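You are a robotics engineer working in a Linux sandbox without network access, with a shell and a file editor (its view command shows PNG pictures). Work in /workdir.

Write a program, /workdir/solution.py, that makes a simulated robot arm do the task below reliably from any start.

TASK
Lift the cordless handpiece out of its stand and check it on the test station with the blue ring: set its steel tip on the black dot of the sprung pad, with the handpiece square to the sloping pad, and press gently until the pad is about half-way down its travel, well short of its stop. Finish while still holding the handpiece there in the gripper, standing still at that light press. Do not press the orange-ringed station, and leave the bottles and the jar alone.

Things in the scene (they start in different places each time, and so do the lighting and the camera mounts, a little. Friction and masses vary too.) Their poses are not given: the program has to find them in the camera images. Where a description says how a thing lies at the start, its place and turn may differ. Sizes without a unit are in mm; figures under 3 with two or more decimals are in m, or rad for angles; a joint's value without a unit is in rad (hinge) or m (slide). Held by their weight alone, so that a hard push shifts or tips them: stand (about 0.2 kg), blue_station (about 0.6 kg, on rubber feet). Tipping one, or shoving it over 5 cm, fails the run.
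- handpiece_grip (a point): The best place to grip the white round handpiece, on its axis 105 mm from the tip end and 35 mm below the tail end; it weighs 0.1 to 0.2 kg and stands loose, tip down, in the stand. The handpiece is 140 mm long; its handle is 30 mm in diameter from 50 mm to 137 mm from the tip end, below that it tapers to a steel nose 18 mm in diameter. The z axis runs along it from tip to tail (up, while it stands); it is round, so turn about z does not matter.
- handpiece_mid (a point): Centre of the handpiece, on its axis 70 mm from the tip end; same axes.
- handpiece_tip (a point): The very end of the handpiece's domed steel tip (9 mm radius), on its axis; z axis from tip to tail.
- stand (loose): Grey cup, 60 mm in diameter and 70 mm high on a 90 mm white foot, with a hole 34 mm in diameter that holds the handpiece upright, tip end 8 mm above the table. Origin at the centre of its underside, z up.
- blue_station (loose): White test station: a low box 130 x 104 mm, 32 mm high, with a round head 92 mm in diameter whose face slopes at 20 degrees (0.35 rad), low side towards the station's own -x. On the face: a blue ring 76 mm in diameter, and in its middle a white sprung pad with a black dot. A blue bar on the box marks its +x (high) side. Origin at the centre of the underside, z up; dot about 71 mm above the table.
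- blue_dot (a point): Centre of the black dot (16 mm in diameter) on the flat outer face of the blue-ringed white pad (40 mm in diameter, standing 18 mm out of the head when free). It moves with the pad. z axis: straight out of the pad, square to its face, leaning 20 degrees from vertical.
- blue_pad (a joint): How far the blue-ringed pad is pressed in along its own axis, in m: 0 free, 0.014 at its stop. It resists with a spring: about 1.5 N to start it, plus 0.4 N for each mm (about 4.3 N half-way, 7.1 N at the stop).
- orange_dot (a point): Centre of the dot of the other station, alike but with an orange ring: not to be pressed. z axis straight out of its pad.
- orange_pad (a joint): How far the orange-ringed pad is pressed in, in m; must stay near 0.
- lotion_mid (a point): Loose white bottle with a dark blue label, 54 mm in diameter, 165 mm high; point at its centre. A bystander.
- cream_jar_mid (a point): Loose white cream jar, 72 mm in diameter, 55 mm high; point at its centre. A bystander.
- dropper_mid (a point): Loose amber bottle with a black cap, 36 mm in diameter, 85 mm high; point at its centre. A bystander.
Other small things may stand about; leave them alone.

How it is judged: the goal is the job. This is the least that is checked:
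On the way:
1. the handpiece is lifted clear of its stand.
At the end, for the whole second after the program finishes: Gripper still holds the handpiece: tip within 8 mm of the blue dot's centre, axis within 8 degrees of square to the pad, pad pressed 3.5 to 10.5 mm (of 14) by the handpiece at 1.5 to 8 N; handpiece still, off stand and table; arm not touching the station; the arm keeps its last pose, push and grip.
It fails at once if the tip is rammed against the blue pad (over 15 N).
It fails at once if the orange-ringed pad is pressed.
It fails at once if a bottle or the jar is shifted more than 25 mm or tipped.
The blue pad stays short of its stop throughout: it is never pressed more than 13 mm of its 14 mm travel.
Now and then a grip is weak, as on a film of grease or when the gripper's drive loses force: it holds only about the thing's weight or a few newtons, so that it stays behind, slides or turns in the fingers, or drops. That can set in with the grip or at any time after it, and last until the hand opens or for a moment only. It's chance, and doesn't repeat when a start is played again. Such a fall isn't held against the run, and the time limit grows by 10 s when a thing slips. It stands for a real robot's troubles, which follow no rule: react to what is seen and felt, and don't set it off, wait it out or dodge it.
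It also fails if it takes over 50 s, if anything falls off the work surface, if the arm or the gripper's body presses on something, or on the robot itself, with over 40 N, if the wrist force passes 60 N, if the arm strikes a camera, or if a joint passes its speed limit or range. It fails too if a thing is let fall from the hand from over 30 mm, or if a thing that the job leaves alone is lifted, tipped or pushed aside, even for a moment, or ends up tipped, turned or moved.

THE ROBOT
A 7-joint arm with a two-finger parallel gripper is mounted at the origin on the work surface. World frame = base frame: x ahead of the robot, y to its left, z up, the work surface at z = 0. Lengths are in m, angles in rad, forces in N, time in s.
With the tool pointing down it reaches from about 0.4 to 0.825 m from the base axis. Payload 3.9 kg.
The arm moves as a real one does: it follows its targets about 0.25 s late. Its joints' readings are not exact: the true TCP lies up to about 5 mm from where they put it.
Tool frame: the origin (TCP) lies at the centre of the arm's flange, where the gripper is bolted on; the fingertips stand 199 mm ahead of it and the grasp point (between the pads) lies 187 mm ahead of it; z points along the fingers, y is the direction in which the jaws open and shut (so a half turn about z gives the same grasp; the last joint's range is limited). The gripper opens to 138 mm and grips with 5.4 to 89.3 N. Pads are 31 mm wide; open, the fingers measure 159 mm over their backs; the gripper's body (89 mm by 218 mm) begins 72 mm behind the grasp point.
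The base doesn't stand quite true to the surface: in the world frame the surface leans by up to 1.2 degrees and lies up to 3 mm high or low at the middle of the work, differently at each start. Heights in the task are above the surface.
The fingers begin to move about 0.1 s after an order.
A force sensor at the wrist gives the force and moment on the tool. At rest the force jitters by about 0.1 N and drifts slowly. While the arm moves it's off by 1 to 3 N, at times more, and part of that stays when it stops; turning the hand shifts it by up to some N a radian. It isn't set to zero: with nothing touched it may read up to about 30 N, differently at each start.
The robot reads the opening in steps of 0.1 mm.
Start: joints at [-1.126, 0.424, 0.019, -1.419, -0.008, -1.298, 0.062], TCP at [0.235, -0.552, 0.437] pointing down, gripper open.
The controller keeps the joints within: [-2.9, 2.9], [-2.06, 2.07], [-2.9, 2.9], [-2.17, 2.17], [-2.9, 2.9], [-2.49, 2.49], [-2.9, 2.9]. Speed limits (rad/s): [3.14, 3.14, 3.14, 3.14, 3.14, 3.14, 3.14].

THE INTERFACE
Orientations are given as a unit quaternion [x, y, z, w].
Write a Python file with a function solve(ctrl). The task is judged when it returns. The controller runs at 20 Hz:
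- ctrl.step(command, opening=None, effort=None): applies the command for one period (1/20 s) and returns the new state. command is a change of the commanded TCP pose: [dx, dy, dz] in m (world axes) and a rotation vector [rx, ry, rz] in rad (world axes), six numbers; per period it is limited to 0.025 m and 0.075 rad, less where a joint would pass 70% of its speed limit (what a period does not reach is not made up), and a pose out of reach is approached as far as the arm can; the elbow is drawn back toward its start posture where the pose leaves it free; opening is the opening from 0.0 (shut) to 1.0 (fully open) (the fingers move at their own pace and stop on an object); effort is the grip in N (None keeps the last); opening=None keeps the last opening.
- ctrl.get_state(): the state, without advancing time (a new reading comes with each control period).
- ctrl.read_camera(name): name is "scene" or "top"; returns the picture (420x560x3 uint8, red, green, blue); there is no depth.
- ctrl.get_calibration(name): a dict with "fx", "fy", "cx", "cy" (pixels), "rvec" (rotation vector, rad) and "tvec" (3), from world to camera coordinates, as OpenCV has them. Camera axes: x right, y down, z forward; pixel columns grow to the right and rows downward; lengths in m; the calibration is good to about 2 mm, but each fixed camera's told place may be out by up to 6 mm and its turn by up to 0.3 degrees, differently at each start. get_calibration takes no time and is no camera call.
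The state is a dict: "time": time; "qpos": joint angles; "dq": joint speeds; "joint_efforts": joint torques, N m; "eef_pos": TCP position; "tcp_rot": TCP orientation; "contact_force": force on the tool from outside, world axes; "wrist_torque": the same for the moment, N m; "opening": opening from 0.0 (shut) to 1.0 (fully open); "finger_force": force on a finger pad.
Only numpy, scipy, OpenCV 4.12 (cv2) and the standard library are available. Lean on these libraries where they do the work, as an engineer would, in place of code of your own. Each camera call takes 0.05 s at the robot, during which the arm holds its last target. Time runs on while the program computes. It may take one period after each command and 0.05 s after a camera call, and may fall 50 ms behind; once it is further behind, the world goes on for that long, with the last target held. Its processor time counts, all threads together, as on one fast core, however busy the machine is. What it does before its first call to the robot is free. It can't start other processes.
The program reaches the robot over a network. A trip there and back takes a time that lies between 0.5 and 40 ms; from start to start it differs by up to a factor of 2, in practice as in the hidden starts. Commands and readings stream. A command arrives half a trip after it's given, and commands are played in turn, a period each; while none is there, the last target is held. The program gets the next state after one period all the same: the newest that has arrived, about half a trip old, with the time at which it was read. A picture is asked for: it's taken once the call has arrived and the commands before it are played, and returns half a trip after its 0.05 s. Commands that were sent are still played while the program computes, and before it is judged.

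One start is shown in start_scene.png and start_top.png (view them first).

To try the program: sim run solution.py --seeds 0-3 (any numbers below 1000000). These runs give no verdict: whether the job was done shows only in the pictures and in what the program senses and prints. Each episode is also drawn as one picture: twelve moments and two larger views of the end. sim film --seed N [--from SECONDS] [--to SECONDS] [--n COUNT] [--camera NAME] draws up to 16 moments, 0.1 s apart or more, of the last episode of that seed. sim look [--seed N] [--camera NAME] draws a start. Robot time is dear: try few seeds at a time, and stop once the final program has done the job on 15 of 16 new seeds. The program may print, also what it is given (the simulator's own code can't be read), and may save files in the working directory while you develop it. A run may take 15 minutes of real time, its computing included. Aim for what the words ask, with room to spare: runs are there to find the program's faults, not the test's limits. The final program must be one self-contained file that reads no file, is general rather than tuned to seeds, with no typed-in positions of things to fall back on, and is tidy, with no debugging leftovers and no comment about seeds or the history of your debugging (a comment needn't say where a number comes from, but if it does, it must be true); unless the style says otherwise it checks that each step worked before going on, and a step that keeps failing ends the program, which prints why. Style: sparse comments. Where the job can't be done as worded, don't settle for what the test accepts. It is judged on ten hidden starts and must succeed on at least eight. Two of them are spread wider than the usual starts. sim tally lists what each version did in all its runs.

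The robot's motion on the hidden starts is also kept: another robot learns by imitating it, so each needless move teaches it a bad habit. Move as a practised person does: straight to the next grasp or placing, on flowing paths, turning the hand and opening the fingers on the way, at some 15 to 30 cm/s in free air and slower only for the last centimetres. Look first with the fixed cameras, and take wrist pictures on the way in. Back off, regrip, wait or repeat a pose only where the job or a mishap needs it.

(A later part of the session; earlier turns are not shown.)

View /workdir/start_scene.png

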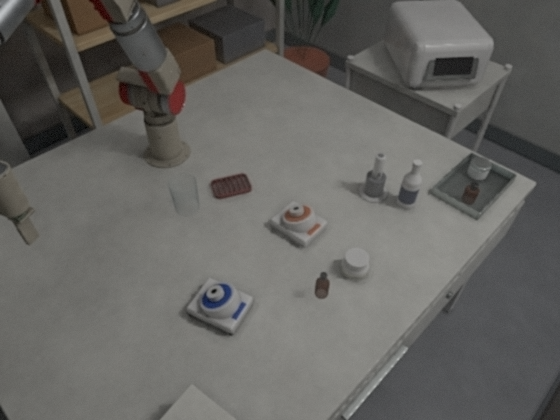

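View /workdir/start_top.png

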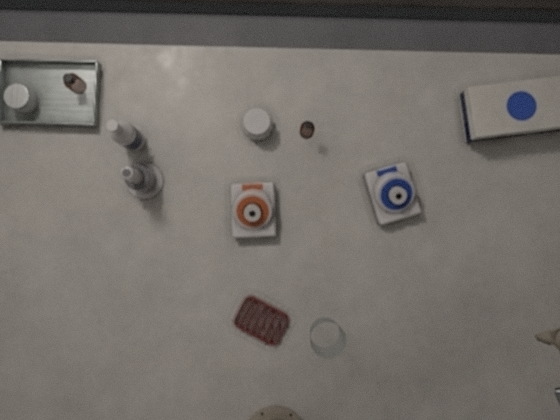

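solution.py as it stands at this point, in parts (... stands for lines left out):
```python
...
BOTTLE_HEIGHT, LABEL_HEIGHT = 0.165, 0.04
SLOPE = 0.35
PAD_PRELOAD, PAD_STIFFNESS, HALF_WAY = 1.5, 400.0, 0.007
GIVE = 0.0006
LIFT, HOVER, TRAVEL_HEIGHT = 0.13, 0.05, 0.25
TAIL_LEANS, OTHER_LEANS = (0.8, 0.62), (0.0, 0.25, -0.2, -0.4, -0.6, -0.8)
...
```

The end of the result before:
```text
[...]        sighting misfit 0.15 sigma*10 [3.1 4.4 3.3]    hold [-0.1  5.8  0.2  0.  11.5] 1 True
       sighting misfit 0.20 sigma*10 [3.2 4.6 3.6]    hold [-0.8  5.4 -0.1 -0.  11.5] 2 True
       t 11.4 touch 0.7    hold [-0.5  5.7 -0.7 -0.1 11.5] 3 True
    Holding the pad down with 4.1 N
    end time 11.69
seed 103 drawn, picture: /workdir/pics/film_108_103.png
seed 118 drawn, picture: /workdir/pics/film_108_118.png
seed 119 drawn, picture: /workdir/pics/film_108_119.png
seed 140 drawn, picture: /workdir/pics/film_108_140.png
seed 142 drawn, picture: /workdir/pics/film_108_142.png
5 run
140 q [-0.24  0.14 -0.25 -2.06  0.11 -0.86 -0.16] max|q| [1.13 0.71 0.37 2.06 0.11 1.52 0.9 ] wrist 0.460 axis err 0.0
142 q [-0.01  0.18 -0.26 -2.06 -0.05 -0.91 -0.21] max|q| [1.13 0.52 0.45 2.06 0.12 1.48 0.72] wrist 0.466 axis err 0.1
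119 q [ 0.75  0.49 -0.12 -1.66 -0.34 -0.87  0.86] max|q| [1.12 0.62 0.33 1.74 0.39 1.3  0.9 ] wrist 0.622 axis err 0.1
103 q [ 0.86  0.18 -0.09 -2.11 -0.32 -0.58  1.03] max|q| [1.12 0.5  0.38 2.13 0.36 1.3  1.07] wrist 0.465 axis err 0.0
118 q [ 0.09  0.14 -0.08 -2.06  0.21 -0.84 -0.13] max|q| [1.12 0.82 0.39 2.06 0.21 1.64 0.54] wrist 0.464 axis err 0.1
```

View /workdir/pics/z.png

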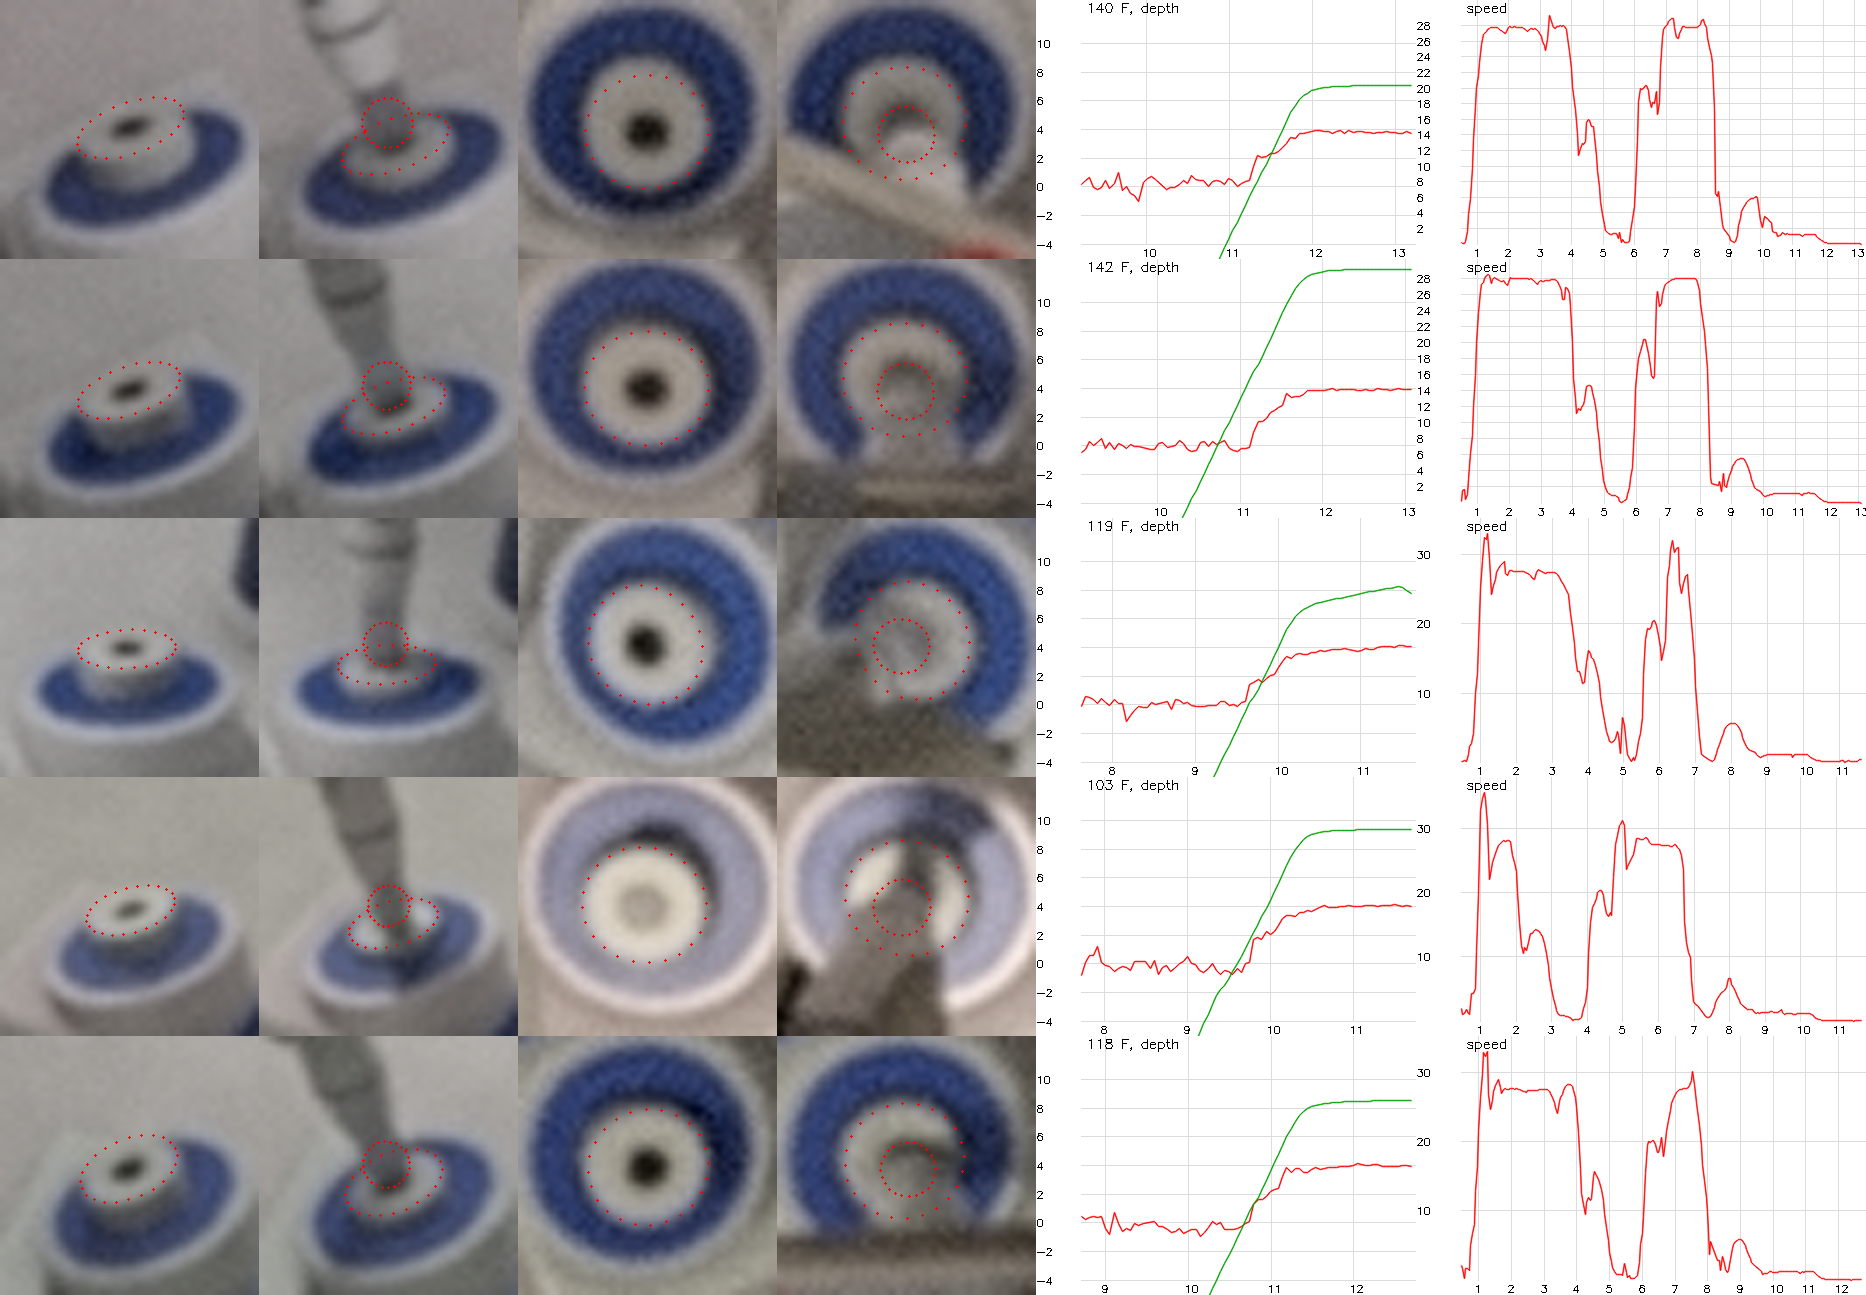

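```bash
cd /workdir; sed -i 's/^GIVE = 0.0006/GIVE = 0.001/' solution.py; awk 'length>120{print NR": "length}' solution.py; wc -l solution.py; sed -n 1,470p solution.py
```

```bash
cd /workdir; sed -n '471,$p' solution.py
```

```text
453: 122
939: 125
971: 130
1033 solution.py
"""Lifts the handpiece from its stand and holds its tip, lightly pressed, on the blue station's pad."""
from functools import cached_property
from itertools import product
from typing import NamedTuple

import cv2
import numpy as np
from scipy.optimize import least_squares, minimize
from scipy.spatial.distance import cdist
from scipy.spatial.transform import Rotation

cv2.setNumThreads(1)

DT = 0.05
UP = np.array([0.0, 0.0, 1.0])
UNSEEN = np.full(2, np.nan)
START_TCP = np.array([0.235, -0.552, 0.437])
TCP_TO_GRASP = 0.187
JAW_SPAN = 0.138
JAWS_OPEN, JAWS_NARROW = 0.074, 0.054
GRIP_FORCE, LIGHT_GRIP, HARD_GRIP = 45.0, 8.0, 85.0
SHOULDER, WRIST_TO_GRASP, REACH = np.array([0.0, 0.0, 0.234]), 0.331, (0.46, 0.87)
FREE_SPEED, NEAR_SPEED, PRESS_SPEED, TURN_SPEED = 0.28, 0.06, 0.012, 0.9

LENGTH, GRIP_TO_TIP, HANDLE_RADIUS = 0.14, 0.105, 0.015
TAIL_HEIGHT, STAND_HEIGHT, DOT_HEIGHT = 0.148, 0.07, 0.071
BOTTLE_HEIGHT, LABEL_HEIGHT = 0.165, 0.04
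SLOPE = 0.35
PAD_PRELOAD, PAD_STIFFNESS, HALF_WAY = 1.5, 400.0, 0.007
GIVE = 0.001
LIFT, HOVER, TRAVEL_HEIGHT = 0.13, 0.05, 0.25
TAIL_LEANS, OTHER_LEANS = (0.8, 0.62), (0.0, 0.25, -0.2, -0.4, -0.6, -0.8)
ATTEMPTS = 4


class Failure(Exception):
    """The job cannot go on."""


class Dropped(Exception):
    """The handpiece is not in the fingers."""


class Slipping(Exception):
    """The handpiece is held, but gives way in the fingers."""


class Pose(NamedTuple):
    """The hand's grasp point and orientation."""
    point: np.ndarray
    rot: Rotation

    def place(self, local):
        return self.point + self.rot.apply(local)

    @property
    def wrist(self):
        """The wrist's centre as seen from the shoulder."""
        return self.place([0, 0, -WRIST_TO_GRASP]) - SHOULDER

    @property
    def overreach(self):
        """How far the wrist lies outside the arm's easy reach."""
        reach = np.linalg.norm(self.wrist)
        return max(REACH[0] - reach, reach - REACH[1], 0.0)


def unit(v):
    return v / np.linalg.norm(v)


def level(yaw):
    return np.array([np.cos(yaw), np.sin(yaw), 0.0])


def heading(v):
    return np.arctan2(v[1], v[0])


def hand_down(yaw):
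    return Rotation.from_euler("xz", [np.pi, yaw])


def circle(centre, axis, radius):
    first = unit(np.cross(axis, np.eye(3)[np.argmin(np.abs(axis))]))
    angles = np.linspace(0, 2 * np.pi, 24, endpoint=False)[:, None]
    return centre + radius * (np.cos(angles) * first + np.sin(angles) * np.cross(axis, first))


def tube(origin, axis, start, end, radius):
    return np.vstack([circle(origin + z * axis, axis, radius) for z in (start, end)])


def box(low, high):
    return np.array(np.meshgrid(*zip(low, high))).reshape(3, -1).T


def distance_to_segment(points, a, b):
    along = np.clip((points - a) @ (b - a) / max((b - a) @ (b - a), 1e-9), 0, 1)
    return np.linalg.norm(points - a - along[:, None] * (b - a), axis=1)


def pad_normal(yaw):
    return Rotation.from_euler("yz", [-SLOPE, yaw]).apply(UP)


# Models are lists of convex parts, (points, shade), in the order in which they are painted.

def stand_model(tail):
    foot = tail - TAIL_HEIGHT * UP
    return [(tube(foot, UP, 0, 0.006, 0.046), 0.8), (circle(foot + 0.006 * UP, UP, 0.044), 1.0),
            (tube(foot, UP, 0.006, STAND_HEIGHT, 0.03), 0.55), (tube(foot, UP, STAND_HEIGHT, 0.145, 0.015), 0.85),
            (circle(tail - 0.002 * UP, UP, 0.0145), 1.1), (circle(tail, UP, 0.0095), 0.6)]


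def station_model(dot, yaw):
    """Bar, head, ring and pad, shaded by how blue they are."""
    normal = pad_normal(yaw)
    bar = dot + Rotation.from_euler("z", yaw).apply(box([0.058, -0.025, -0.039], [0.073, 0.025, -0.039]))
    face = circle(dot - 0.018 * normal, normal, 0.046)
    head = np.vstack([face, face * [1, 1, 0] + bar[0, 2] * UP])
    return [(bar, 1.0), (head, 0.0), (circle(dot - 0.018 * normal, normal, 0.038), 1.0),
            (tube(dot, normal, -0.018, 0, 0.02), 0.0)]


def lying_model(grip, axis, camera):
    tip = grip - GRIP_TO_TIP * axis
    shadow = np.vstack([circle(tip + 0.01 * axis, UP, 0.011), tube(tip, axis, 0.05, LENGTH, 0.019)]) - 0.004 * UP
    taper = np.vstack([circle(tip + 0.028 * axis, axis, 0.011), circle(tip + 0.05 * axis, axis, HANDLE_RADIUS)])
    parts = [(tube(tip, axis, 0.002, 0.028, 0.009), 0.6), (taper, 1.0),
             (tube(tip, axis, 0.05, 0.0525, HANDLE_RADIUS), 0.6), (tube(tip, axis, 0.0525, 0.138, HANDLE_RADIUS), 1.0)]
    glint = tube(tip + 0.005 * UP, axis, 0.008, 0.026, 0.0025)
    return [(shadow, 0.75), *(parts if (camera.centre - grip) @ axis > 0 else parts[::-1]), (glint, 1.0)]


def hand_shapes(hand):
    """Fingers and body when shut on the handle."""
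    return [hand.place(box([-0.016, 0.014, -0.08], [0.016, 0.028, 0.012])),
            hand.place(box([-0.016, -0.028, -0.08], [0.016, -0.014, 0.012])),
            hand.place(box([-0.045, -0.11, -0.16], [0.045, 0.11, -0.065]))]


class Camera:
    def __init__(self, calibration):
        c = calibration
        self.K = np.array([[c["fx"], 0, c["cx"]], [0, c["fy"], c["cy"]], [0, 0, 1]])
        self.R = Rotation.from_rotvec(np.array(c["rvec"])).as_matrix()
        self.centre = -self.R.T @ np.array(c["tvec"])

    def mounted(self, error):
        return self.centre + error[:3], self.R @ cv2.Rodrigues(error[3:])[0]

    def project(self, points, error=None):
        centre, R = (self.centre, self.R) if error is None else self.mounted(error)
        rays = (points - centre) @ (self.K @ R).T
        return rays[..., :2] / rays[..., 2:]

    def at_height(self, pixel, z):
        ray = self.R.T @ np.linalg.solve(self.K, [*pixel, 1])
        return self.centre + ray * (z - self.centre[2]) / ray[2]

    def scale(self, point):
        """Pixels per metre."""
        return float(self.K[0, 0] / (self.R[2] @ (point - self.centre)))

    def sample(self, image, points):
        x, y = np.clip(np.rint(self.project(points)), 0, np.array(image.shape[::-1]) - 1).astype(int).T
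        return image[y, x]

    def paint(self, canvas, points, shade, corner=0.0, zoom=1):
        outline = ((self.project(points) - corner + 0.5) * zoom - 0.5) * 16
        cv2.fillConvexPoly(canvas, cv2.convexHull(np.rint(outline).astype(np.int32)), shade, shift=4)


def detail(image):
    return image - cv2.GaussianBlur(image, (0, 0), 2.5)


class View:
    """A picture, with brightness and colour taken relative to the table's."""

    def __init__(self, camera, picture):
        self.camera, self.picture = camera, picture
        rgb = picture.astype(np.float32)
        rgb /= np.median(rgb[150:300:4, 150:400:4], axis=(0, 1))
        self.grey = rgb.mean(2)
        self.blue = np.clip((rgb[..., 2] - rgb[..., :2].mean(2)) / (self.grey + 0.3), 0, 0.4)

    def change_from(self, backdrop, ignored):
        change, mask = self.grey - backdrop.grey, np.zeros(self.grey.shape, np.uint8)
        self.camera.paint(mask, ignored, 1)
        change[cv2.dilate(mask, np.ones((5, 5))) > 0] = 0
        return change

    def things(self):
        """A mask of what stands out from the table."""
        edges = np.abs(detail(cv2.GaussianBlur(self.grey, (0, 0), 0.8))) > 0.022
        edges &= cv2.blur(edges.astype(np.float32), (5, 5)) > 0.2
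        mask = cv2.morphologyEx(edges.astype(np.uint8), cv2.MORPH_CLOSE, np.ones((13, 13)))
        for contour in cv2.findContours(mask, cv2.RETR_LIST, cv2.CHAIN_APPROX_SIMPLE)[0]:
            if cv2.contourArea(contour) < 900:
                cv2.drawContours(mask, [contour], 0, 1, cv2.FILLED)
        return cv2.morphologyEx(mask, cv2.MORPH_OPEN, np.ones((5, 5)))

    def peaks(self, image, spacing, floor, z):
        """Local maxima around the robot, strongest first, as points at height z."""
        found = np.argwhere((image == cv2.dilate(image, np.ones((spacing, spacing)))) & (image > floor))
        points = [self.camera.at_height(peak[::-1], z) for peak in sorted(found, key=lambda p: -image[tuple(p)])]
        return [p for p in points if 0.22 < np.hypot(p[0], p[1]) < 0.9]

    def dark_spots(self, z):
        smooth = cv2.GaussianBlur(self.grey, (0, 0), 0.8) + 0.01
        closed = cv2.morphologyEx(smooth, cv2.MORPH_CLOSE, cv2.getStructuringElement(cv2.MORPH_ELLIPSE, (11, 11)))
        return self.peaks(cv2.GaussianBlur(1 - smooth / closed, (0, 0), 1.2), 5, 0.08, z)

    def match(self, image, model, base, reach):
        """The best correlation of a model with the image within reach pixels, and the shift that gives it."""
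        pixels = self.camera.project(np.vstack([points for points, _ in model]))
        size = int(np.ptp(pixels, axis=0).max()) + 6
        middle = (pixels.min(0) + pixels.max(0)) / 2
        canvas = np.full((size * 4, size * 4), base, np.float32)
        for points, shade in model:
            self.camera.paint(canvas, points, shade, middle - (size - 1) / 2, zoom=4)
        painted = cv2.GaussianBlur(cv2.resize(canvas, (size, size), interpolation=cv2.INTER_AREA), (0, 0), 0.7)
        seen = cv2.getRectSubPix(image, (size + 2 * reach,) * 2, tuple(middle))
        _, score, _, at = cv2.minMaxLoc(cv2.matchTemplate(detail(seen), detail(painted), cv2.TM_CCOEFF_NORMED))
        return score, np.array(at) - reach

    def disc_centre(self, point, normal, radius, shift=0.0):
        """The sub-pixel centre of a dark disc that is expected at point; if glare hides it, the expected pixel."""
        guess = pixel = self.camera.project(point) + shift
        spread = np.cov(self.camera.project(circle(point, normal, radius)).T) * 0.7 + 0.15 * np.eye(2)
        grid = np.dstack(np.mgrid[-5:6, -5:6][::-1])
        window = np.exp(-0.5 * (grid @ np.linalg.inv(spread) * grid).sum(2))
        for _ in range(8):
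            patch = cv2.getRectSubPix(self.grey, (11, 11), tuple(pixel))
            weight = np.clip(np.percentile(patch[window > 0.05], 70) - patch, 0, None) * window + 1e-9
            pixel = pixel + 1.3 * np.tensordot(weight, grid, 2) / weight.sum()
        dark = patch[5, 5] < 0.92 * np.percentile(patch[window > 0.05], 70)
        return pixel if dark and np.linalg.norm(pixel - guess) < 2.2 else guess


def find_tail(top, scene):
    """Where the tail of the standing handpiece shows in both views, or None."""
    best, pixels = 0.8, None
    spots = top.dark_spots(TAIL_HEIGHT)
    # The tail's cap is one of the spots, unless glare hides it: then the spots on the cup must do.
    for reach in (1, 12):
        for spot in spots:
            above, shift = top.match(top.grey, stand_model(spot), 1.0, reach)
            if above < 0.33:
                continue
            point = top.camera.at_height(top.camera.project(spot) + shift, TAIL_HEIGHT)
            aside, shift = scene.match(scene.grey, stand_model(point), 1.0, reach=10)
            if above + aside > best:
                best = above + aside
                pixels = [top.disc_centre(point, UP, 0.0095),
                          scene.disc_centre(point, UP, 0.0095, shift) if aside > 0.3 else UNSEEN]
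        if best > 1.0:
            break
    return pixels


def find_dot(top, scene):
    """Where the blue station's dot shows in both views, and the station's yaw; or None."""
    def fit(point, yaw, reach, first_part=0):
        score, shift = top.match(top.blue, station_model(point, yaw)[first_part:], 0.0, reach)
        return score, top.camera.at_height(top.camera.project(point) + shift, DOT_HEIGHT), yaw

    def best(fits):
        return max(fits, key=lambda result: result[0])

    patches = top.peaks(cv2.GaussianBlur(top.blue, (0, 0), 10), 21, 0.01, DOT_HEIGHT)[:8]
    if not patches:
        return None
    _, point, _ = best(fit(patch, 0.0, reach=18, first_part=1) for patch in patches)
    _, point, yaw = best(fit(point, yaw, reach=4) for yaw in np.arange(-np.pi, np.pi, 0.2))
    top_pixel = top.disc_centre(point, UP, 0.008)
    point = top.camera.at_height(top_pixel, DOT_HEIGHT)
    above, _, yaw = best(fit(point, yaw + turn, reach=0) for turn in np.arange(-0.16, 0.17, 0.02))
    if above < 0.45:
        return None
    aside, shift = scene.match(scene.blue, station_model(point, yaw), 0.0, reach=10)
    scene_pixel = scene.camera.project(point) + shift if aside > 0.4 else UNSEEN
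    if aside > 0.4 and unit(scene.camera.centre - point) @ pad_normal(yaw) > 0.25:
        scene_pixel = scene.disc_centre(point, pad_normal(yaw), 0.008, shift)
    return [top_pixel, scene_pixel], yaw


def find_lying(views, backdrops, z, vacated):
    """Grip point and axis of the handpiece lying with its axis at about height z, or None."""
    top, scene = views
    top_change, scene_change = (view.change_from(backdrop, vacated) for view, backdrop in zip(views, backdrops))

    def best_of(middle, yaws, reach):
        def attempt(yaw):
            model = lying_model(middle + (GRIP_TO_TIP - LENGTH / 2) * level(yaw), level(yaw), top.camera)
            return *top.match(top_change, model, 1.0, reach), yaw

        score, shift, yaw = max(map(attempt, yaws), key=lambda result: result[0])
        return score, top.camera.at_height(top.camera.project(middle) + shift, z), yaw

    amount = cv2.GaussianBlur(np.minimum(np.abs(detail(top_change)), 0.1) ** 2, (0, 0), 10)
    best, found = 0.55, None
    for place, first in product(top.peaks(amount, 41, 1.5 * np.median(amount), z)[:5], (0, np.pi)):
        _, middle, yaw = best_of(place, first + np.arange(0, np.pi, 0.12), reach=24)
        above, middle, yaw = best_of(middle, yaw + np.arange(-0.09, 0.1, 0.03), reach=2)
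        grip, axis = middle + (GRIP_TO_TIP - LENGTH / 2) * level(yaw), level(yaw)
        aside, _ = scene.match(scene_change, lying_model(grip, axis, scene.camera), 1.0, reach=4)
        if above + aside > best:
            best, found = above + aside, (grip, axis)
    return found


def triangulate(cameras, pixels, heights):
    """Points of known height above the table, found together with the table's lean and the cameras'
    mounting errors. The cameras are corrected by what is found."""
    def residuals(v):
        errors, table, points = v[:12].reshape(2, 6), v[12:15], v[15:].reshape(-1, 3)
        surface = table[0] + (points[:, :2] - points[:, :2].mean(0)) @ table[1:]
        seen = np.stack([camera.project(points, error) for camera, error in zip(cameras, errors)], axis=1)
        return np.r_[(errors / np.repeat([0.003, 0.0025], 3)).ravel(), table / [0.0022, 0.009, 0.009],
                     np.nan_to_num(seen - pixels).ravel() / 0.3, (points[:, 2] - surface - heights) / 0.001]

    guesses = [cameras[0].at_height(pair[0], z) for pair, z in zip(pixels, heights)]
    v = least_squares(residuals, np.r_[np.zeros(15), np.ravel(guesses)], method="lm").x
    for camera, error in zip(cameras, v[:12].reshape(2, 6)):
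        camera.centre, camera.R = camera.mounted(error)
    return v[15:].reshape(-1, 3)


def find_tall_things(scene, known):
    """The lotion bottle by its label: every patch of blue outside the known models counts as tall."""
    covered = np.zeros(scene.blue.shape, np.uint8)
    for points, _ in known:
        scene.camera.paint(covered, points, 1)
    blue = (cv2.GaussianBlur(scene.blue, (0, 0), 1.0) > 0.045) & (cv2.dilate(covered, np.ones((7, 7))) == 0)
    _, _, stats, centres = cv2.connectedComponentsWithStats(blue.astype(np.uint8))
    points = [scene.camera.at_height(c, LABEL_HEIGHT)[:2] for c in centres[1:][stats[1:, cv2.CC_STAT_AREA] > 25]]
    return np.reshape(points, (-1, 2))


class Room:
    """Where the hand can go: within reach, and not into anything that showed on the table at the start."""
    FINGERS = np.mgrid[-0.016:0.017:0.008, -0.038:0.039:0.0076, -0.07:0.013:0.01025].reshape(3, -1).T
    BODY = np.mgrid[-0.045:0.046:0.01, -0.11:0.111:0.01, -0.192:-0.07:0.02].reshape(3, -1).T

    def __init__(self, top, scene, table, tall):
        self.top, self.scene, self.table, self.tall = top.camera, scene.camera, table, tall
        self.from_above, self.from_aside = top.things(), scene.things()
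        labels = cv2.connectedComponents(self.from_above)[1]
        dark = top.grey < 0.6 * cv2.blur(top.grey, (41, 41))
        self.opaque = (np.bincount(labels.ravel(), dark.ravel()) > 10)[labels]

    def clear(self, points):
        """A point is taken if both cameras say so; glass may show from above only."""
        points = points[points[:, 2] < self.table + BOTTLE_HEIGHT + 0.012]
        glassy = ~self.top.sample(self.opaque, points) & (points[:, 2] < self.table + 0.125)
        taken = self.top.sample(self.from_above, points) & (glassy | self.scene.sample(self.from_aside, points))
        return not taken.any() and not (cdist(points[:, :2], self.tall) < 0.045).any()

    @staticmethod
    def twist(hand):
        """About how far the last joint is turned."""
        upright = Rotation.align_vectors([-UP], [hand.rot.apply(UP)])[0] * hand.rot
        angle = heading(upright.apply([1, 0, 0])) - heading(hand.wrist)
        return (angle + np.pi) % (2 * np.pi) - np.pi

    def fits(self, hand):
        return (hand.overreach < 0.02 and abs(heading(hand.wrist)) < 1.7 and np.linalg.norm(hand.wrist[:2]) > 0.3
                and self.clear(hand.place(np.vstack([self.FINGERS, self.BODY]))) and abs(self.twist(hand)) < 2.1)


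class TableGrasp(NamedTuple):
    """A grasp of the lying handpiece: the hand's lean and shift towards its tail, and which way round it is."""
    lean: float
    shift: float
    side: int

    def hand(self, grip, axis):
        rot = Rotation.from_rotvec(self.lean * np.cross(UP, axis)) * hand_down(heading(self.side * axis))
        lowest = 0.012 * np.cos(self.lean) + 0.0155 * abs(np.sin(self.lean))
        return Pose(grip + self.shift * axis + (lowest + 0.006 - HANDLE_RADIUS) * UP, rot)


class Overlay:
    """Tests how well the handpiece, at a given pose, explains how a picture differs from its backdrop."""

    def __init__(self, camera, picture, backdrop, around, hidden):
        self.camera = camera
        pixels, size = camera.project(around), np.array(picture.shape[1::-1])
        low = np.clip(pixels.min(0) - 8, 0, size - 16).astype(int)
        high = np.clip(pixels.max(0) + 9, 16, size).astype(int)
        window = np.s_[low[1]:high[1], low[0]:high[0]]
        self.y, self.x = np.mgrid[window].astype(np.float32)
        self.picture, self.backdrop = picture[window].astype(np.float32), backdrop[window].astype(np.float32)
        free = np.ones(self.x.shape, np.float32)
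        for points in hidden:
            camera.paint(free, points, 0.0, low)
        self.free = cv2.erode(free, np.ones((5, 5)))[..., None]
        self.support = cv2.blur(self.free, (9, 9))[..., None] + 1e-3
        self.change = float((self.sharp(self.picture - self.backdrop) ** 2).sum()) + 1

    def sharp(self, layers):
        """Takes out soft shadows and what is hidden."""
        smooth = cv2.blur(layers * self.free, (9, 9)) / self.support
        return ((layers - smooth) * self.free).reshape(-1, layers.shape[2])

    def misfit(self, tip, axis):
        """The share of the difference that is left unexplained; the shading is fitted freely."""
        a, b = self.camera.project(tip + np.outer([0.009, 0.09], axis)).astype(np.float32)
        scale, stretch = self.camera.scale(tip + 0.04 * axis), float(np.linalg.norm(b - a)) / 0.081
        (dx, dy), x, y = unit(b - a), self.x - a[0], self.y - a[1]
        along, across = 0.009 + (x * dx + y * dy) / stretch, (x * dy - y * dx) / scale
        radius = np.interp(along, [0.027, 0.029, 0.05], [0.009, 0.011, HANDLE_RADIUS]).astype(np.float32)
        beyond = (along - np.clip(along, 0.009, 0.132)) * (stretch / scale)
        cover = np.clip((radius - np.hypot(across, beyond)) * scale / 2 + 0.5, 0, 1)
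        side = np.clip(across / radius, -1, 1)
        along += float(unit(self.camera.centre - tip) @ axis) * radius * np.sqrt(1 - side ** 2) * (scale / stretch)
        bands = [cover * np.clip((along - z) * stretch / 2 + 0.5, 0, 1) for z in (0.028, 0.05, 0.053, 0.134)]
        layers = [cover, cover * side, *bands, bands[0] * side, bands[0] * side ** 2, bands[0] * along * 10]
        stack = self.sharp(np.dstack([self.picture - self.backdrop * (1 - cover[..., None]), *layers]))
        gram = (stack.T @ stack).astype(float)
        shades = np.linalg.solve(gram[3:, 3:] + 1e-3 * np.eye(len(layers)), gram[3:, :3])
        return (np.trace(gram[:3, :3] - gram[:3, 3:] @ shades) + 1) / self.change


def polish(cost, size):
    """Minimises a cost near zero, in variables scaled so that 1 is about a pixel."""
    simplex = np.vstack([np.zeros(size), np.eye(size)])
    return minimize(cost, simplex[0], method="Nelder-Mead",
                    options={"initial_simplex": simplex, "xatol": 0.08, "fatol": np.inf, "maxfev": 90})


class Sighting:
    """The held handpiece in one picture: how far across, along and turned it lies, and how surely."""
    PIVOT = 0.035
    SHORTFALL = 0.001  # pictures put the tip about this far short of where it is felt
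    STEPS = np.array([0.003, 0.004, 0.08])
    FLOORS = np.array([0.25, 0.35, 0.25])

    def __init__(self, overlay, hand, guesses):
        self.hand = hand
        tip, self.axis = min(guesses, key=lambda guess: overlay.misfit(*guess))
        self.pivot = tip + self.PIVOT * self.axis
        sight = unit(overlay.camera.centre - self.pivot)
        self.across = unit(np.cross(sight, self.axis))
        self.to_picture = np.linalg.inv(np.column_stack([self.across, self.axis, sight]))[:2]

        def cost(v):
            across, along, turn = v * self.STEPS
            axis = unit(self.axis + turn * self.across)
            return np.log(overlay.misfit(self.pivot + across * self.across + along * self.axis - self.PIVOT * axis, axis))

        fit = polish(cost, 3)
        rise = np.array([min(cost(fit.x + step), cost(fit.x - step)) - fit.fun for step in 1.5 * np.eye(3)])
        self.found, self.misfit = fit.x, np.exp(fit.fun)
        self.sigma = np.hypot(self.FLOORS, 0.2 / np.sqrt(np.maximum(rise, 1e-3)))

    def residuals(self, tip, axis):
        """For a tip and an axis given in the hand's frame."""
        offset = self.to_picture @ (self.hand.place(tip + (self.PIVOT + self.SHORTFALL) * axis) - self.pivot)
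        turn = np.arctan2(*(self.to_picture @ self.hand.rot.apply(axis)))
        return (np.r_[offset, turn] / self.STEPS - self.found) / self.sigma


class Touch(NamedTuple):
    """The hand's pose when the tip met the pad."""
    hand: Pose
    dot: np.ndarray
```

```text
    normal: np.ndarray

    def residuals(self, tip, _axis):
        return np.array([(self.hand.place(tip) - self.dot) @ self.normal / 0.0008])


class Hold:
    """How the handpiece lies in the hand: an offset, which takes up the errors of arm and cameras too,
    and how far it has slid along its axis and turned between the pads."""
    FIRM = np.array([0.0025, 0.0035, 0.0016, 0.0005, 0.005])
    ROUGH = np.array([0.0035, 0.0035, 0.003, 0.003, 0.04])
    SLIPPED = np.array([0.0025, 0.0035, 0.0016, 0.016, 0.15])

    def __init__(self, hand, grip, axis, rough):
        x, _, z = hand.rot.inv().apply(grip - hand.point)
        towards_tip = hand.rot.inv().apply(-axis)
        self.expected = np.array([x, 0, z, 0, np.arctan2(towards_tip[0], towards_tip[2])])
        self.values, self.spread = self.expected, self.ROUGH if rough else self.FIRM
        self.clues = []

    def in_hand(self, values=None):
        """Tip and axis in the hand's frame."""
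        *offset, slide, turn = self.values if values is None else values
        axis = -np.array([np.sin(turn), 0, np.cos(turn)])
        return offset - (GRIP_TO_TIP + slide) * axis, axis

    def in_world(self, hand, values=None):
        tip, axis = self.in_hand(values)
        return hand.place(tip), hand.rot.apply(axis)

    def hand_for(self, tip, axis, rot):
        """The hand's pose, turned as little as may be from rot, that puts the handpiece at tip and axis."""
        local_tip, local_axis = self.in_hand()
        rot = Rotation.align_vectors([axis], [rot.apply(local_axis)])[0] * rot
        return Pose(tip - rot.apply(local_tip), rot)

    def guesses(self, hand, slides, turns):
        return [self.in_world(hand, self.values + [0, 0, 0, slide, turn]) for slide in slides for turn in turns]

    def fit(self, clues, spread, chance):
        """The likeliest values under one prior: minus the log evidence, the values, the worst residual."""
        def residuals(v):
            tip, axis = self.in_hand(self.expected + v * spread)
            return np.concatenate([v, *(clue.residuals(tip, axis) for clue in clues)])

        fit = least_squares(residuals, np.zeros(5), method="lm", ftol=1e-3)
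        surprise = fit.cost + np.linalg.slogdet(fit.jac.T @ fit.jac)[1] / 2 - np.log(chance)
        return surprise, self.expected + fit.x * spread, np.abs(fit.fun[5:]).max()

    def learn(self, clue, slip_chance):
        """Takes in a sighting or a touch. Earlier clues are dropped if it contradicts them; tells if they stood."""
        priors = (self.spread, 1 - slip_chance), (np.maximum(self.spread, self.SLIPPED), slip_chance)
        for clues in (self.clues + [clue], [clue]):
            _, self.values, worst = min((self.fit(clues, *prior) for prior in priors), key=lambda fit: fit[0])
            if worst < 3:
                break
        kept, self.clues = len(clues) > len(self.clues), clues
        return kept


class Arm:
    """Plays smooth moves that may overlap, and keeps track of the commanded pose."""

    def __init__(self, ctrl):
        self.ctrl, self.state = ctrl, ctrl.get_state()
        self.command = Pose(START_TCP - TCP_TO_GRASP * UP, hand_down(heading(self.hand.rot.apply([1, 0, 0]))))
        self.plan = np.zeros((0, 6))
        self.jaws, self.effort, self.holding = JAW_SPAN, GRIP_FORCE, False

    @property
    def hand(self):
        rot = Rotation.from_quat(self.state["tcp_rot"])
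        return Pose(self.state["eef_pos"] + rot.apply([0, 0, TCP_TO_GRASP]), rot)

    @property
    def goal(self):
        rot = self.command.rot
        for turn in self.plan[self.plan[:, 3:].any(axis=1), 3:]:
            rot = Rotation.from_rotvec(turn) * rot
        return Pose(self.command.point + self.plan[:, :3].sum(0), rot)

    @property
    def force(self):
        return np.array(self.state["contact_force"])

    @property
    def gap(self):
        return self.state["opening"] * JAW_SPAN

    def glide(self, point, rot=None, speed=FREE_SPEED, overlap=0.0, ramp=0.5):
        """Adds a move to the plan, to begin overlap seconds before the plan ends."""
        goal = self.goal
        move = point - goal.point
        turn = np.zeros(3) if rot is None else (rot * goal.rot.inv()).as_rotvec()
        cruise = max(np.linalg.norm(move) / speed, np.linalg.norm(turn) / TURN_SPEED, DT)
        shares = np.convolve(np.ones(int(np.ceil(cruise / DT))), np.hanning(round(ramp / DT) + 2)[1:-1])
        first = max(len(self.plan) - round(overlap / DT), 0)
        self.plan = np.pad(self.plan, ((0, max(first + len(shares) - len(self.plan), 0)), (0, 0)))
        self.plan[first:first + len(shares)] += np.outer(shares / shares.sum(), np.r_[move, turn])

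    def tick(self, extra=0.0):
        step, self.plan = self.plan[:1].sum(0), self.plan[1:]
        before = self.command
        self.command = Pose(before.point + step[:3] + extra, Rotation.from_rotvec(step[3:]) * before.rot)
        tcp_move = self.command.place([0, 0, -TCP_TO_GRASP]) - before.place([0, 0, -TCP_TO_GRASP])
        self.state = self.ctrl.step(np.r_[tcp_move, step[3:]], opening=self.jaws / JAW_SPAN, effort=self.effort)
        if self.holding and self.gap < 0.02:
            self.holding = False
            self.brake()
            raise Dropped("the handpiece slipped out of the fingers")
        if self.holding and self.effort == GRIP_FORCE and self.state["finger_force"] < 0.75 * GRIP_FORCE:
            self.effort = HARD_GRIP

    @property
    def felt_weak(self):
        return self.effort == HARD_GRIP

    def brake(self):
        self.plan = np.outer([0.75, 0.5, 0.25], self.plan[:1].sum(0))

    def play(self, leave=0.0):
        while len(self.plan) > round(leave / DT):
            self.tick()

    def feel_way(self, point, speed):
        """Moves to a point unless something is met first; tells whether it got there."""
        self.glide(point, speed=speed, ramp=0.2)
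        free = self.force
        for _ in range(len(self.plan) + 5):
            self.tick()
            if np.linalg.norm(self.force - free) > 6.0:
                self.plan = self.plan[:0]
                self.tick(self.hand.point - self.command.point + 0.002 * UP)
                return False
        return True

    def release(self, jaws):
        self.holding, self.jaws, self.effort = False, jaws, GRIP_FORCE
        for _ in range(10):
            self.tick()
            if self.gap > 0.04:
                return
        raise Failure("the fingers do not open")

    def settle(self, tolerance):
        """Ends the plan and lets the arm catch up, making good what the controller did not reach."""
        for _ in range(3):
            self.play()
            for _ in range(20):
                if np.linalg.norm(self.hand.point - self.command.point) < tolerance:
                    return
                self.tick()
            goal, self.command = self.command, self.hand
            self.glide(*goal, speed=NEAR_SPEED)
        raise Failure("the arm does not reach its goal")

    def photograph(self, name):
        """A picture and the hand's pose when it was taken."""
        before = self.hand
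        picture = self.ctrl.read_camera(name)
        self.state = self.ctrl.get_state()
        return picture, Pose((before.point + self.hand.point) / 2, self.hand.rot)


class PadFeel:
    """Finds where the pad was met by fitting its spring to the forces felt on the way in."""

    def __init__(self):
        self.depths, self.forces = [], []
        self.touch = self.free_force = None

    @staticmethod
    def spring(depth):
        return (depth > 0) * (PAD_PRELOAD + PAD_STIFFNESS * depth)

    def add(self, depth, force):
        self.depths.append(depth)
        self.forces.append(force)

    def judge(self):
        recent = np.array(self.depths) > self.depths[-1] - 0.02
        depths, forces = np.array(self.depths)[recent], np.array(self.forces)[recent]
        if len(depths) < 7:
            return
        touches = (depths[2:-3] + depths[3:-2]) / 2
        rest = forces - self.spring(depths - touches[:, None])
        best = np.argmin(rest.var(axis=1))
        free = forces[depths <= touches[best]]
        met = len(free) and rest[best].var() < 0.7 * forces.var() and np.mean(forces[-3:]) - free.mean() > 1.2
        self.touch, self.free_force = (touches[best], free.mean()) if met else (None, None)


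class Job:
    def __init__(self, ctrl):
        self.arm = Arm(ctrl)
        self.home = self.arm.command
        self.cameras = {name: Camera(ctrl.get_calibration(name)) for name in ("top", "scene")}
        self.hold = None
        for _ in range(3):
            self.backdrops = self.look()
            tail, station = find_tail(*self.backdrops), find_dot(*self.backdrops)
            if tail and station:
                break
        else:
            raise Failure("cannot see the " + ("blue station" if tail else "handpiece in its stand"))
        dot, yaw = station
        self.tail, self.dot = triangulate(list(self.cameras.values()), np.array([tail, dot]), [TAIL_HEIGHT, DOT_HEIGHT])
        self.first_tail, self.normal = self.tail, pad_normal(yaw)
        self.table = (self.tail[2] - TAIL_HEIGHT + self.dot[2] - DOT_HEIGHT) / 2
        self.vacated = tube(self.tail, UP, STAND_HEIGHT - TAIL_HEIGHT, 0, 0.018)
        self.tall = find_tall_things(self.backdrops[1], station_model(self.dot, yaw) + stand_model(self.tail)[2:])

    @cached_property
    def room(self):
        return Room(*self.backdrops, self.table, self.tall)

    def look(self):
        return [View(camera, self.arm.photograph(name)[0]) for name, camera in self.cameras.items()]

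    def run(self):
        fetch = self.take_from_stand
        for _ in range(ATTEMPTS):
            try:
                fetch()
                self.press()
                return
            except (Slipping, Dropped) as mishap:
                print(f"{self.arm.state['time']:.1f} s: {mishap}")
                fetch = self.regrip_in_stand if isinstance(mishap, Slipping) else self.retrieve
        raise Failure(f"the handpiece was not held firmly in {ATTEMPTS} tries")

    # Taking and carrying

    def grip(self, grip, axis, rough):
        arm = self.arm
        arm.jaws, arm.effort = 0.0, GRIP_FORCE
        for _ in range(20):
            before = arm.gap
            arm.tick()
            if arm.gap < 0.04 and abs(arm.gap - before) < 0.0003:
                break
        if abs(arm.gap - 2 * HANDLE_RADIUS) > 0.004:
            raise Dropped(f"the fingers stopped at {arm.gap * 1000:.0f} mm, not on the handle")
        arm.holding = True
        self.hold = Hold(arm.hand, grip, axis, rough)

    def rot_at_stand(self, grip):
        """Upright, unless a slant is needed to keep stand and pad in reach, or a turn to keep off the bottle."""
        def cost(hand):
            hold = Hold(hand, grip, UP, rough=False)
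            poses = [hand, Pose(grip + LIFT * UP, hand.rot), hold.hand_for(self.dot, self.normal, hand.rot)]
            points = hand.place(np.vstack([box([-0.016, -0.048, 0.012], [0.016, 0.048, 0.012]), Room.BODY]))
            low = points[points[:, 2] < self.table + BOTTLE_HEIGHT + 0.012, :2]
            return sum(pose.overreach for pose in poses) + 5 * max(0.055 - cdist(low, self.tall).min(initial=1), 0)

        tried = []
        for slant, yaw in sorted(product(np.arange(-4, 10) * 0.05, (0, -0.4, 0.4, -0.8, 0.8)),
                                 key=lambda angles: abs(angles[0]) + abs(angles[1])):
            rot = Rotation.from_euler("yz", [slant, yaw]) * hand_down(0.0)
            tried.append((cost(Pose(grip, rot)), rot))
            if tried[-1][0] == 0:
                break
        return min(tried, key=lambda option: option[0])[1]

    def take_from_stand(self):
        arm = self.arm
        grip = self.tail - (LENGTH - GRIP_TO_TIP) * UP
        rot = self.rot_at_stand(grip)
        arm.jaws = JAWS_OPEN
        away = arm.goal.point - grip
        if away[2] > 0.05 and np.linalg.norm(away[:2]) > 0.012:
            arm.glide(grip + 0.1 * UP, rot, overlap=0.2)
        arm.glide(grip, rot, speed=0.15, overlap=0.35)
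        arm.settle(0.0025)
        self.grip(grip, UP, rough=self.hold is not None)
        arm.glide(grip + LIFT * UP, speed=0.22)
        while len(arm.plan) > 9:
            arm.tick()
            if arm.felt_weak:
                arm.brake()
                raise Slipping("the grip has gone weak")

    def carry(self, tip, axis):
        """Plans the way to a pose of the handpiece, over the bottle if that stands in the way."""
        arm = self.arm
        start = arm.goal
        end = self.hold.hand_for(tip, axis, start.rot)
        if abs(self.hold.expected[4]) > 0.6:
            end = self.spin_to_fit(tip, axis, end)
        if (distance_to_segment(self.tall, start.point[:2], tip[:2]) < 0.075).any():
            clear = self.table + BOTTLE_HEIGHT + 0.05 + GRIP_TO_TIP
            arm.glide(start.point + max(clear - start.point[2], 0) * UP, speed=0.22, overlap=0.45)
            arm.glide(end.point + max(clear - end.point[2], 0) * UP, end.rot, overlap=0.45)
            arm.glide(end.point, speed=0.15, overlap=0.45)
        else:
            arm.glide(*end, overlap=0.45)

    def spin_to_fit(self, tip, axis, hand):
        """For a slanting hold: turns the hand about the handpiece until it has room and does not hide it."""
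        sight, twist = unit(self.cameras["scene"].centre - tip), self.room.twist(self.arm.goal)
        for spin in sorted(np.arange(-2.4, 2.5, 0.2), key=abs):
            option = self.hold.hand_for(tip, axis, Rotation.from_rotvec(spin * axis) * hand.rot)
            lower = Pose(option.point - HOVER * axis, option.rot)
            behind = option.rot.apply(-UP)
            if (behind[2] > 0.6 and behind @ sight < 0.7 and self.room.fits(lower)
                    and abs(self.room.twist(option) - twist) < 2.6):
                return option
        raise Failure("no room for the hand as it now holds the handpiece")

    # Aiming and pressing

    def sight(self, wide):
        """Corrects the hold from a picture; returns how far that moved the tip."""
        picture, hand = self.arm.photograph("scene")
        hold = self.hold
        if wide:
            guesses = hold.guesses(hand, np.arange(-0.018, 0.046, 0.009), np.arange(-0.42, 0.43, 0.06))
        else:
            guesses = hold.guesses(hand, np.arange(-0.009, 0.028, 0.009), np.arange(-0.12, 0.13, 0.06))
        around = np.array([tip for tip, _ in guesses] + [hand.point])
        overlay = Overlay(self.cameras["scene"], picture, self.backdrops[1].picture, around,
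                          hand_shapes(hand) + [self.vacated])
        sighting = Sighting(overlay, hand, guesses)
        before = hold.in_hand()[0]
        if sighting.misfit < 0.85:
            self.learn(sighting)
        return np.linalg.norm(hold.in_hand()[0] - before)

    def learn(self, clue):
        return self.hold.learn(clue, slip_chance=0.7 if self.arm.felt_weak else 0.15)

    def aim(self, tip, axis):
        """Arrives above a target and learns there how the handpiece lies; tells whether it stays put."""
        for _ in range(3):
            self.arm.settle(0.004)
            if self.sight(wide=True) < 0.012:
                return True
            self.bring(tip, axis)
        return False

    def bring(self, tip, axis, speed=NEAR_SPEED, **pace):
        self.arm.glide(*self.hold.hand_for(tip, axis, self.arm.goal.rot), speed=speed, **pace)

    def depth(self, hand, tip=None):
        """How far the tip is past the free pad's face."""
        return (self.dot - hand.place(self.hold.in_hand()[0] if tip is None else tip)) @ self.normal

    def meet_pad(self):
        """Goes in until the pad is half-way down by the travel since it was met.
        Returns the hand's pose at the touch and the force before it, or None."""
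        arm, feel, looked = self.arm, PadFeel(), False
        tip = self.hold.in_hand()[0]
        self.bring(self.dot + 0.016 * self.normal, self.normal, ramp=0.3)
        for _ in range(160):
            if not looked and feel.touch is None and self.depth(arm.hand) > -0.0145:
                self.sight(wide=False)
                height = max(-self.depth(arm.goal), 0.006)
                self.bring(self.dot + height * self.normal, self.normal, overlap=1.0, ramp=0.3)
                looked = True
            feel.add(self.depth(arm.hand, tip), arm.force @ self.normal)
            creeping = looked or self.depth(arm.hand) > -0.0185
            if creeping:
                feel.judge()
            if feel.touch is None:
                to_go = 0.012 - self.depth(arm.hand)
            else:
                to_go = feel.touch + HALF_WAY + GIVE - self.depth(arm.hand, tip)
            if to_go < 0.001:
                break
            unsent = to_go - self.depth(arm.goal) + self.depth(arm.hand)
            pace = PRESS_SPEED if creeping or len(arm.plan) <= 3 else 0.0
            arm.tick(-self.normal * np.clip(unsent, 0, pace * DT))
        if feel.touch is None:
            return None
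        back = (self.depth(arm.hand, tip) - feel.touch) * self.normal
        return Pose(arm.hand.point + back, arm.hand.rot), feel.free_force

    def resting_force(self):
        """A grip that has felt weak is watched for longer, as the press may ebb."""
        forces = []
        for _ in range(18 if self.arm.felt_weak else 6):
            self.arm.tick()
            forces.append(self.arm.force @ self.normal)
        return np.mean(forces[-6:])

    def centre_tip(self, touched):
        """The touch tells what one camera cannot: the tip's place along the line of sight.
        Mends a small miss; tells whether the handpiece then stands right."""
        arm = self.arm
        consistent = self.learn(Touch(touched, self.dot, self.normal))
        tip, axis = self.hold.in_world(arm.goal)
        miss = np.cross(self.normal, np.cross(self.dot - tip, self.normal))
        if not consistent or np.linalg.norm(miss) > 0.0065 or np.linalg.norm(axis - self.normal) > 0.07:
            return False
        if np.linalg.norm(miss) > 0.003:
            arm.glide(arm.goal.point + miss, speed=PRESS_SPEED, ramp=0.2)
            arm.settle(0.0015)
        return True

    def back_off(self):
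        arm = self.arm
        arm.plan = arm.plan[:0]
        arm.glide(arm.goal.point + 0.025 * self.normal, speed=NEAR_SPEED, ramp=0.3)
        self.bring(self.dot + HOVER * self.normal, self.normal, overlap=0.3)

    def press(self):
        hover = self.dot + HOVER * self.normal
        self.carry(hover, self.normal)
        for _ in range(3):
            if not self.aim(hover, self.normal):
                raise Slipping("the handpiece keeps moving in the fingers")
            met = self.meet_pad()
            if met and self.centre_tip(met[0]):
                return self.trim_press(met[1])
            self.back_off()
            if not met:
                raise Slipping("the tip did not meet the pad")
        raise Slipping("the tip does not stay on the dot")

    def trim_press(self, free_force):
        """Checks the press by its force, which does not rise if the handpiece gives way."""
        arm, wanted = self.arm, PadFeel.spring(HALF_WAY)
        force = self.resting_force() - free_force
        for _ in range(3):
            if abs(force - wanted) < 0.8:
                print(f"Holding the pad down with {force:.1f} N")
                return
            change = np.clip((wanted - force) / PAD_STIFFNESS, -0.003, 0.0025)
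            arm.glide(arm.goal.point - change * self.normal, speed=PRESS_SPEED, ramp=0.2)
            arm.settle(0.0015)
            before, force = force, self.resting_force() - free_force
            if change > 0 and force - before < 0.4 * PAD_STIFFNESS * change:
                break
        self.back_off()
        raise Slipping(f"the press stays at {force:.1f} N")

    # Mishaps

    def regrip_in_stand(self):
        """Puts the handpiece back in its stand, lets go and takes it afresh."""
        arm = self.arm
        seat = self.tail - LENGTH * UP
        if np.linalg.norm((self.hold.in_world(arm.goal)[0] - seat)[:2]) > 0.02:
            above = self.tail + 0.025 * UP
            self.carry(above, UP)
            self.hold.clues = []
            self.aim(above, UP)
            self.bring(seat + 0.076 * UP, UP, speed=0.15)
            arm.settle(0.002)
        home = self.hold.hand_for(seat + 0.001 * UP, UP, arm.goal.rot).point
        height = arm.goal.point[2] - home[2]
        if height > 0.05 and not arm.feel_way(home + 0.046 * UP, speed=0.025 if height < 0.08 else NEAR_SPEED):
            raise Failure("the handpiece does not go back into its stand")
        # It may have slid down: a light grip lets it slide back when it meets the bottom.
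        arm.effort = LIGHT_GRIP
        arm.glide(home, speed=NEAR_SPEED, ramp=0.3)
        arm.settle(0.003)
        arm.release(JAWS_OPEN)
        self.take_from_stand()

    def still_standing(self):
        """Whether the scene camera shows the handpiece in its stand; if so, notes where its tail now is."""
        scene = View(self.cameras["scene"], self.arm.photograph("scene")[0])
        pixel = tuple(scene.camera.project(self.first_tail))
        known = cv2.getRectSubPix(detail(self.backdrops[1].grey), (11, 11), pixel)
        scores = cv2.matchTemplate(cv2.getRectSubPix(detail(scene.grey), (21, 21), pixel), known, cv2.TM_CCOEFF_NORMED)
        _, score, _, at = cv2.minMaxLoc(scores)
        hole = tuple(scene.camera.project(self.first_tail + (STAND_HEIGHT - TAIL_HEIGHT) * UP))
        now, first = (cv2.getRectSubPix(view.grey, (3, 3), hole).mean() / cv2.getRectSubPix(view.grey, (41, 41), hole).mean()
                      for view in (scene, self.backdrops[1]))
        if score < 0.65 or now < 0.78 * first:
            return False
        centre = scene.disc_centre(self.first_tail, UP, 0.0095, np.array(at) - 5)
        self.tail = scene.camera.at_height(centre, self.tail[2])
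        return True

    def retrieve(self):
        """Takes the handpiece again after it stayed behind or fell."""
        arm = self.arm
        arm.jaws, arm.effort = JAWS_OPEN, GRIP_FORCE
        point = arm.goal.point
        arm.glide(np.r_[point[:2], max(point[2], self.tail[2] + 0.065)], speed=0.15, overlap=0.15, ramp=0.3)
        arm.settle(0.015)
        if self.still_standing():
            return self.take_from_stand()
        self.rise()
        arm.glide(*self.home, overlap=0.4)
        arm.settle(0.005)
        before = None
        for _ in range(6):
            lying = find_lying(self.look(), self.backdrops, self.table + HANDLE_RADIUS, self.vacated)
            if lying and before and np.linalg.norm(lying[0] - before[0]) < 0.005:
                return self.take_from_table(*lying)
            if not lying and self.still_standing():
                return self.take_from_stand()
            before = lying or before
        raise Failure("the fallen handpiece is not seen lying still")

    def choose_grasp(self, grip, axis, leans, shifts):
        for lean, shift in product(leans, shifts):
            options = [g for g in (TableGrasp(lean, shift, 1), TableGrasp(lean, shift, -1)) if self.room.fits(g.hand(grip, axis))]
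            if options:
                return min(options, key=lambda g: abs(self.room.twist(g.hand(grip, axis))))
        return None

    def better_place(self, grip, axis, first, second):
        """The nearest place and direction in which the first grasp can lay the handpiece for the second."""
        twist = self.room.twist(first.hand(grip, axis))
        shifts = np.arange(-0.3, 0.31, 0.03)
        options = product(shifts, shifts, np.arange(-2.4, 2.5, 0.3))
        for dx, dy, turn in sorted(options, key=lambda o: np.hypot(o[0], o[1]) + 0.08 * abs(o[2])):
            place, direction = grip + [dx, dy, 0], level(heading(axis) + turn)
            line, across = place + np.outer(np.arange(-0.12, 0.051, 0.01), direction), 0.025 * np.cross(UP, direction)
            if not (0.3 < place[0] < 0.75 and self.room.clear(np.vstack([line - across, line, line + across]))):
                continue
            down, again = first.hand(place, direction), second.hand(place, direction)
            if self.room.fits(again) and self.room.fits(down) and abs(self.room.twist(down) - twist) < 2.6:
                return place, direction
        raise Failure("there is no room to turn the fallen handpiece")

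    def rise(self):
        self.arm.glide(np.r_[self.arm.goal.point[:2], TRAVEL_HEIGHT])

    def lower_to_table(self, hand):
        arm = self.arm
        arm.glide(np.r_[hand.point[:2], TRAVEL_HEIGHT], hand.rot, overlap=0.4)
        arm.glide(hand.point + 0.008 * UP, speed=0.15, overlap=0.1)
        arm.settle(0.002)
        arm.feel_way(hand.point, speed=PRESS_SPEED)

    def take_from_table(self, grip, axis):
        """Only a hand that leans to the tail can stand the handpiece on the pad. Where that grasp is out of
        reach or blocked, the handpiece is first laid down in a better place."""
        arm = self.arm
        arm.jaws = JAWS_NARROW
        grasp = self.choose_grasp(grip, axis, TAIL_LEANS, (0.0, 0.012, -0.012))
        if grasp:
            self.lower_to_table(grasp.hand(grip, axis))
        else:
            first = self.choose_grasp(grip, axis, OTHER_LEANS, (-0.02, 0.0, -0.035, 0.018))
            if not first:
                raise Failure("the fallen handpiece lies where the hand cannot get at it")
            grasp = TableGrasp(TAIL_LEANS[0], 0.0, first.side)
            place, direction = self.better_place(grip, axis, first, grasp)
            self.lower_to_table(first.hand(grip, axis))
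            self.grip(grip, axis, rough=True)
            self.rise()
            grip, axis = place, direction
            self.lower_to_table(first.hand(grip, axis))
            arm.release(JAWS_NARROW)
            hand = grasp.hand(grip, axis)
            arm.glide(hand.point + 0.006 * UP, hand.rot)
            arm.settle(0.002)
            arm.feel_way(hand.point, speed=PRESS_SPEED)
        self.grip(grip, axis, rough=True)
        self.rise()


def solve(ctrl):
    try:
        Job(ctrl).run()
    except Failure as failure:
        print(f"Stopped: {failure}")
```

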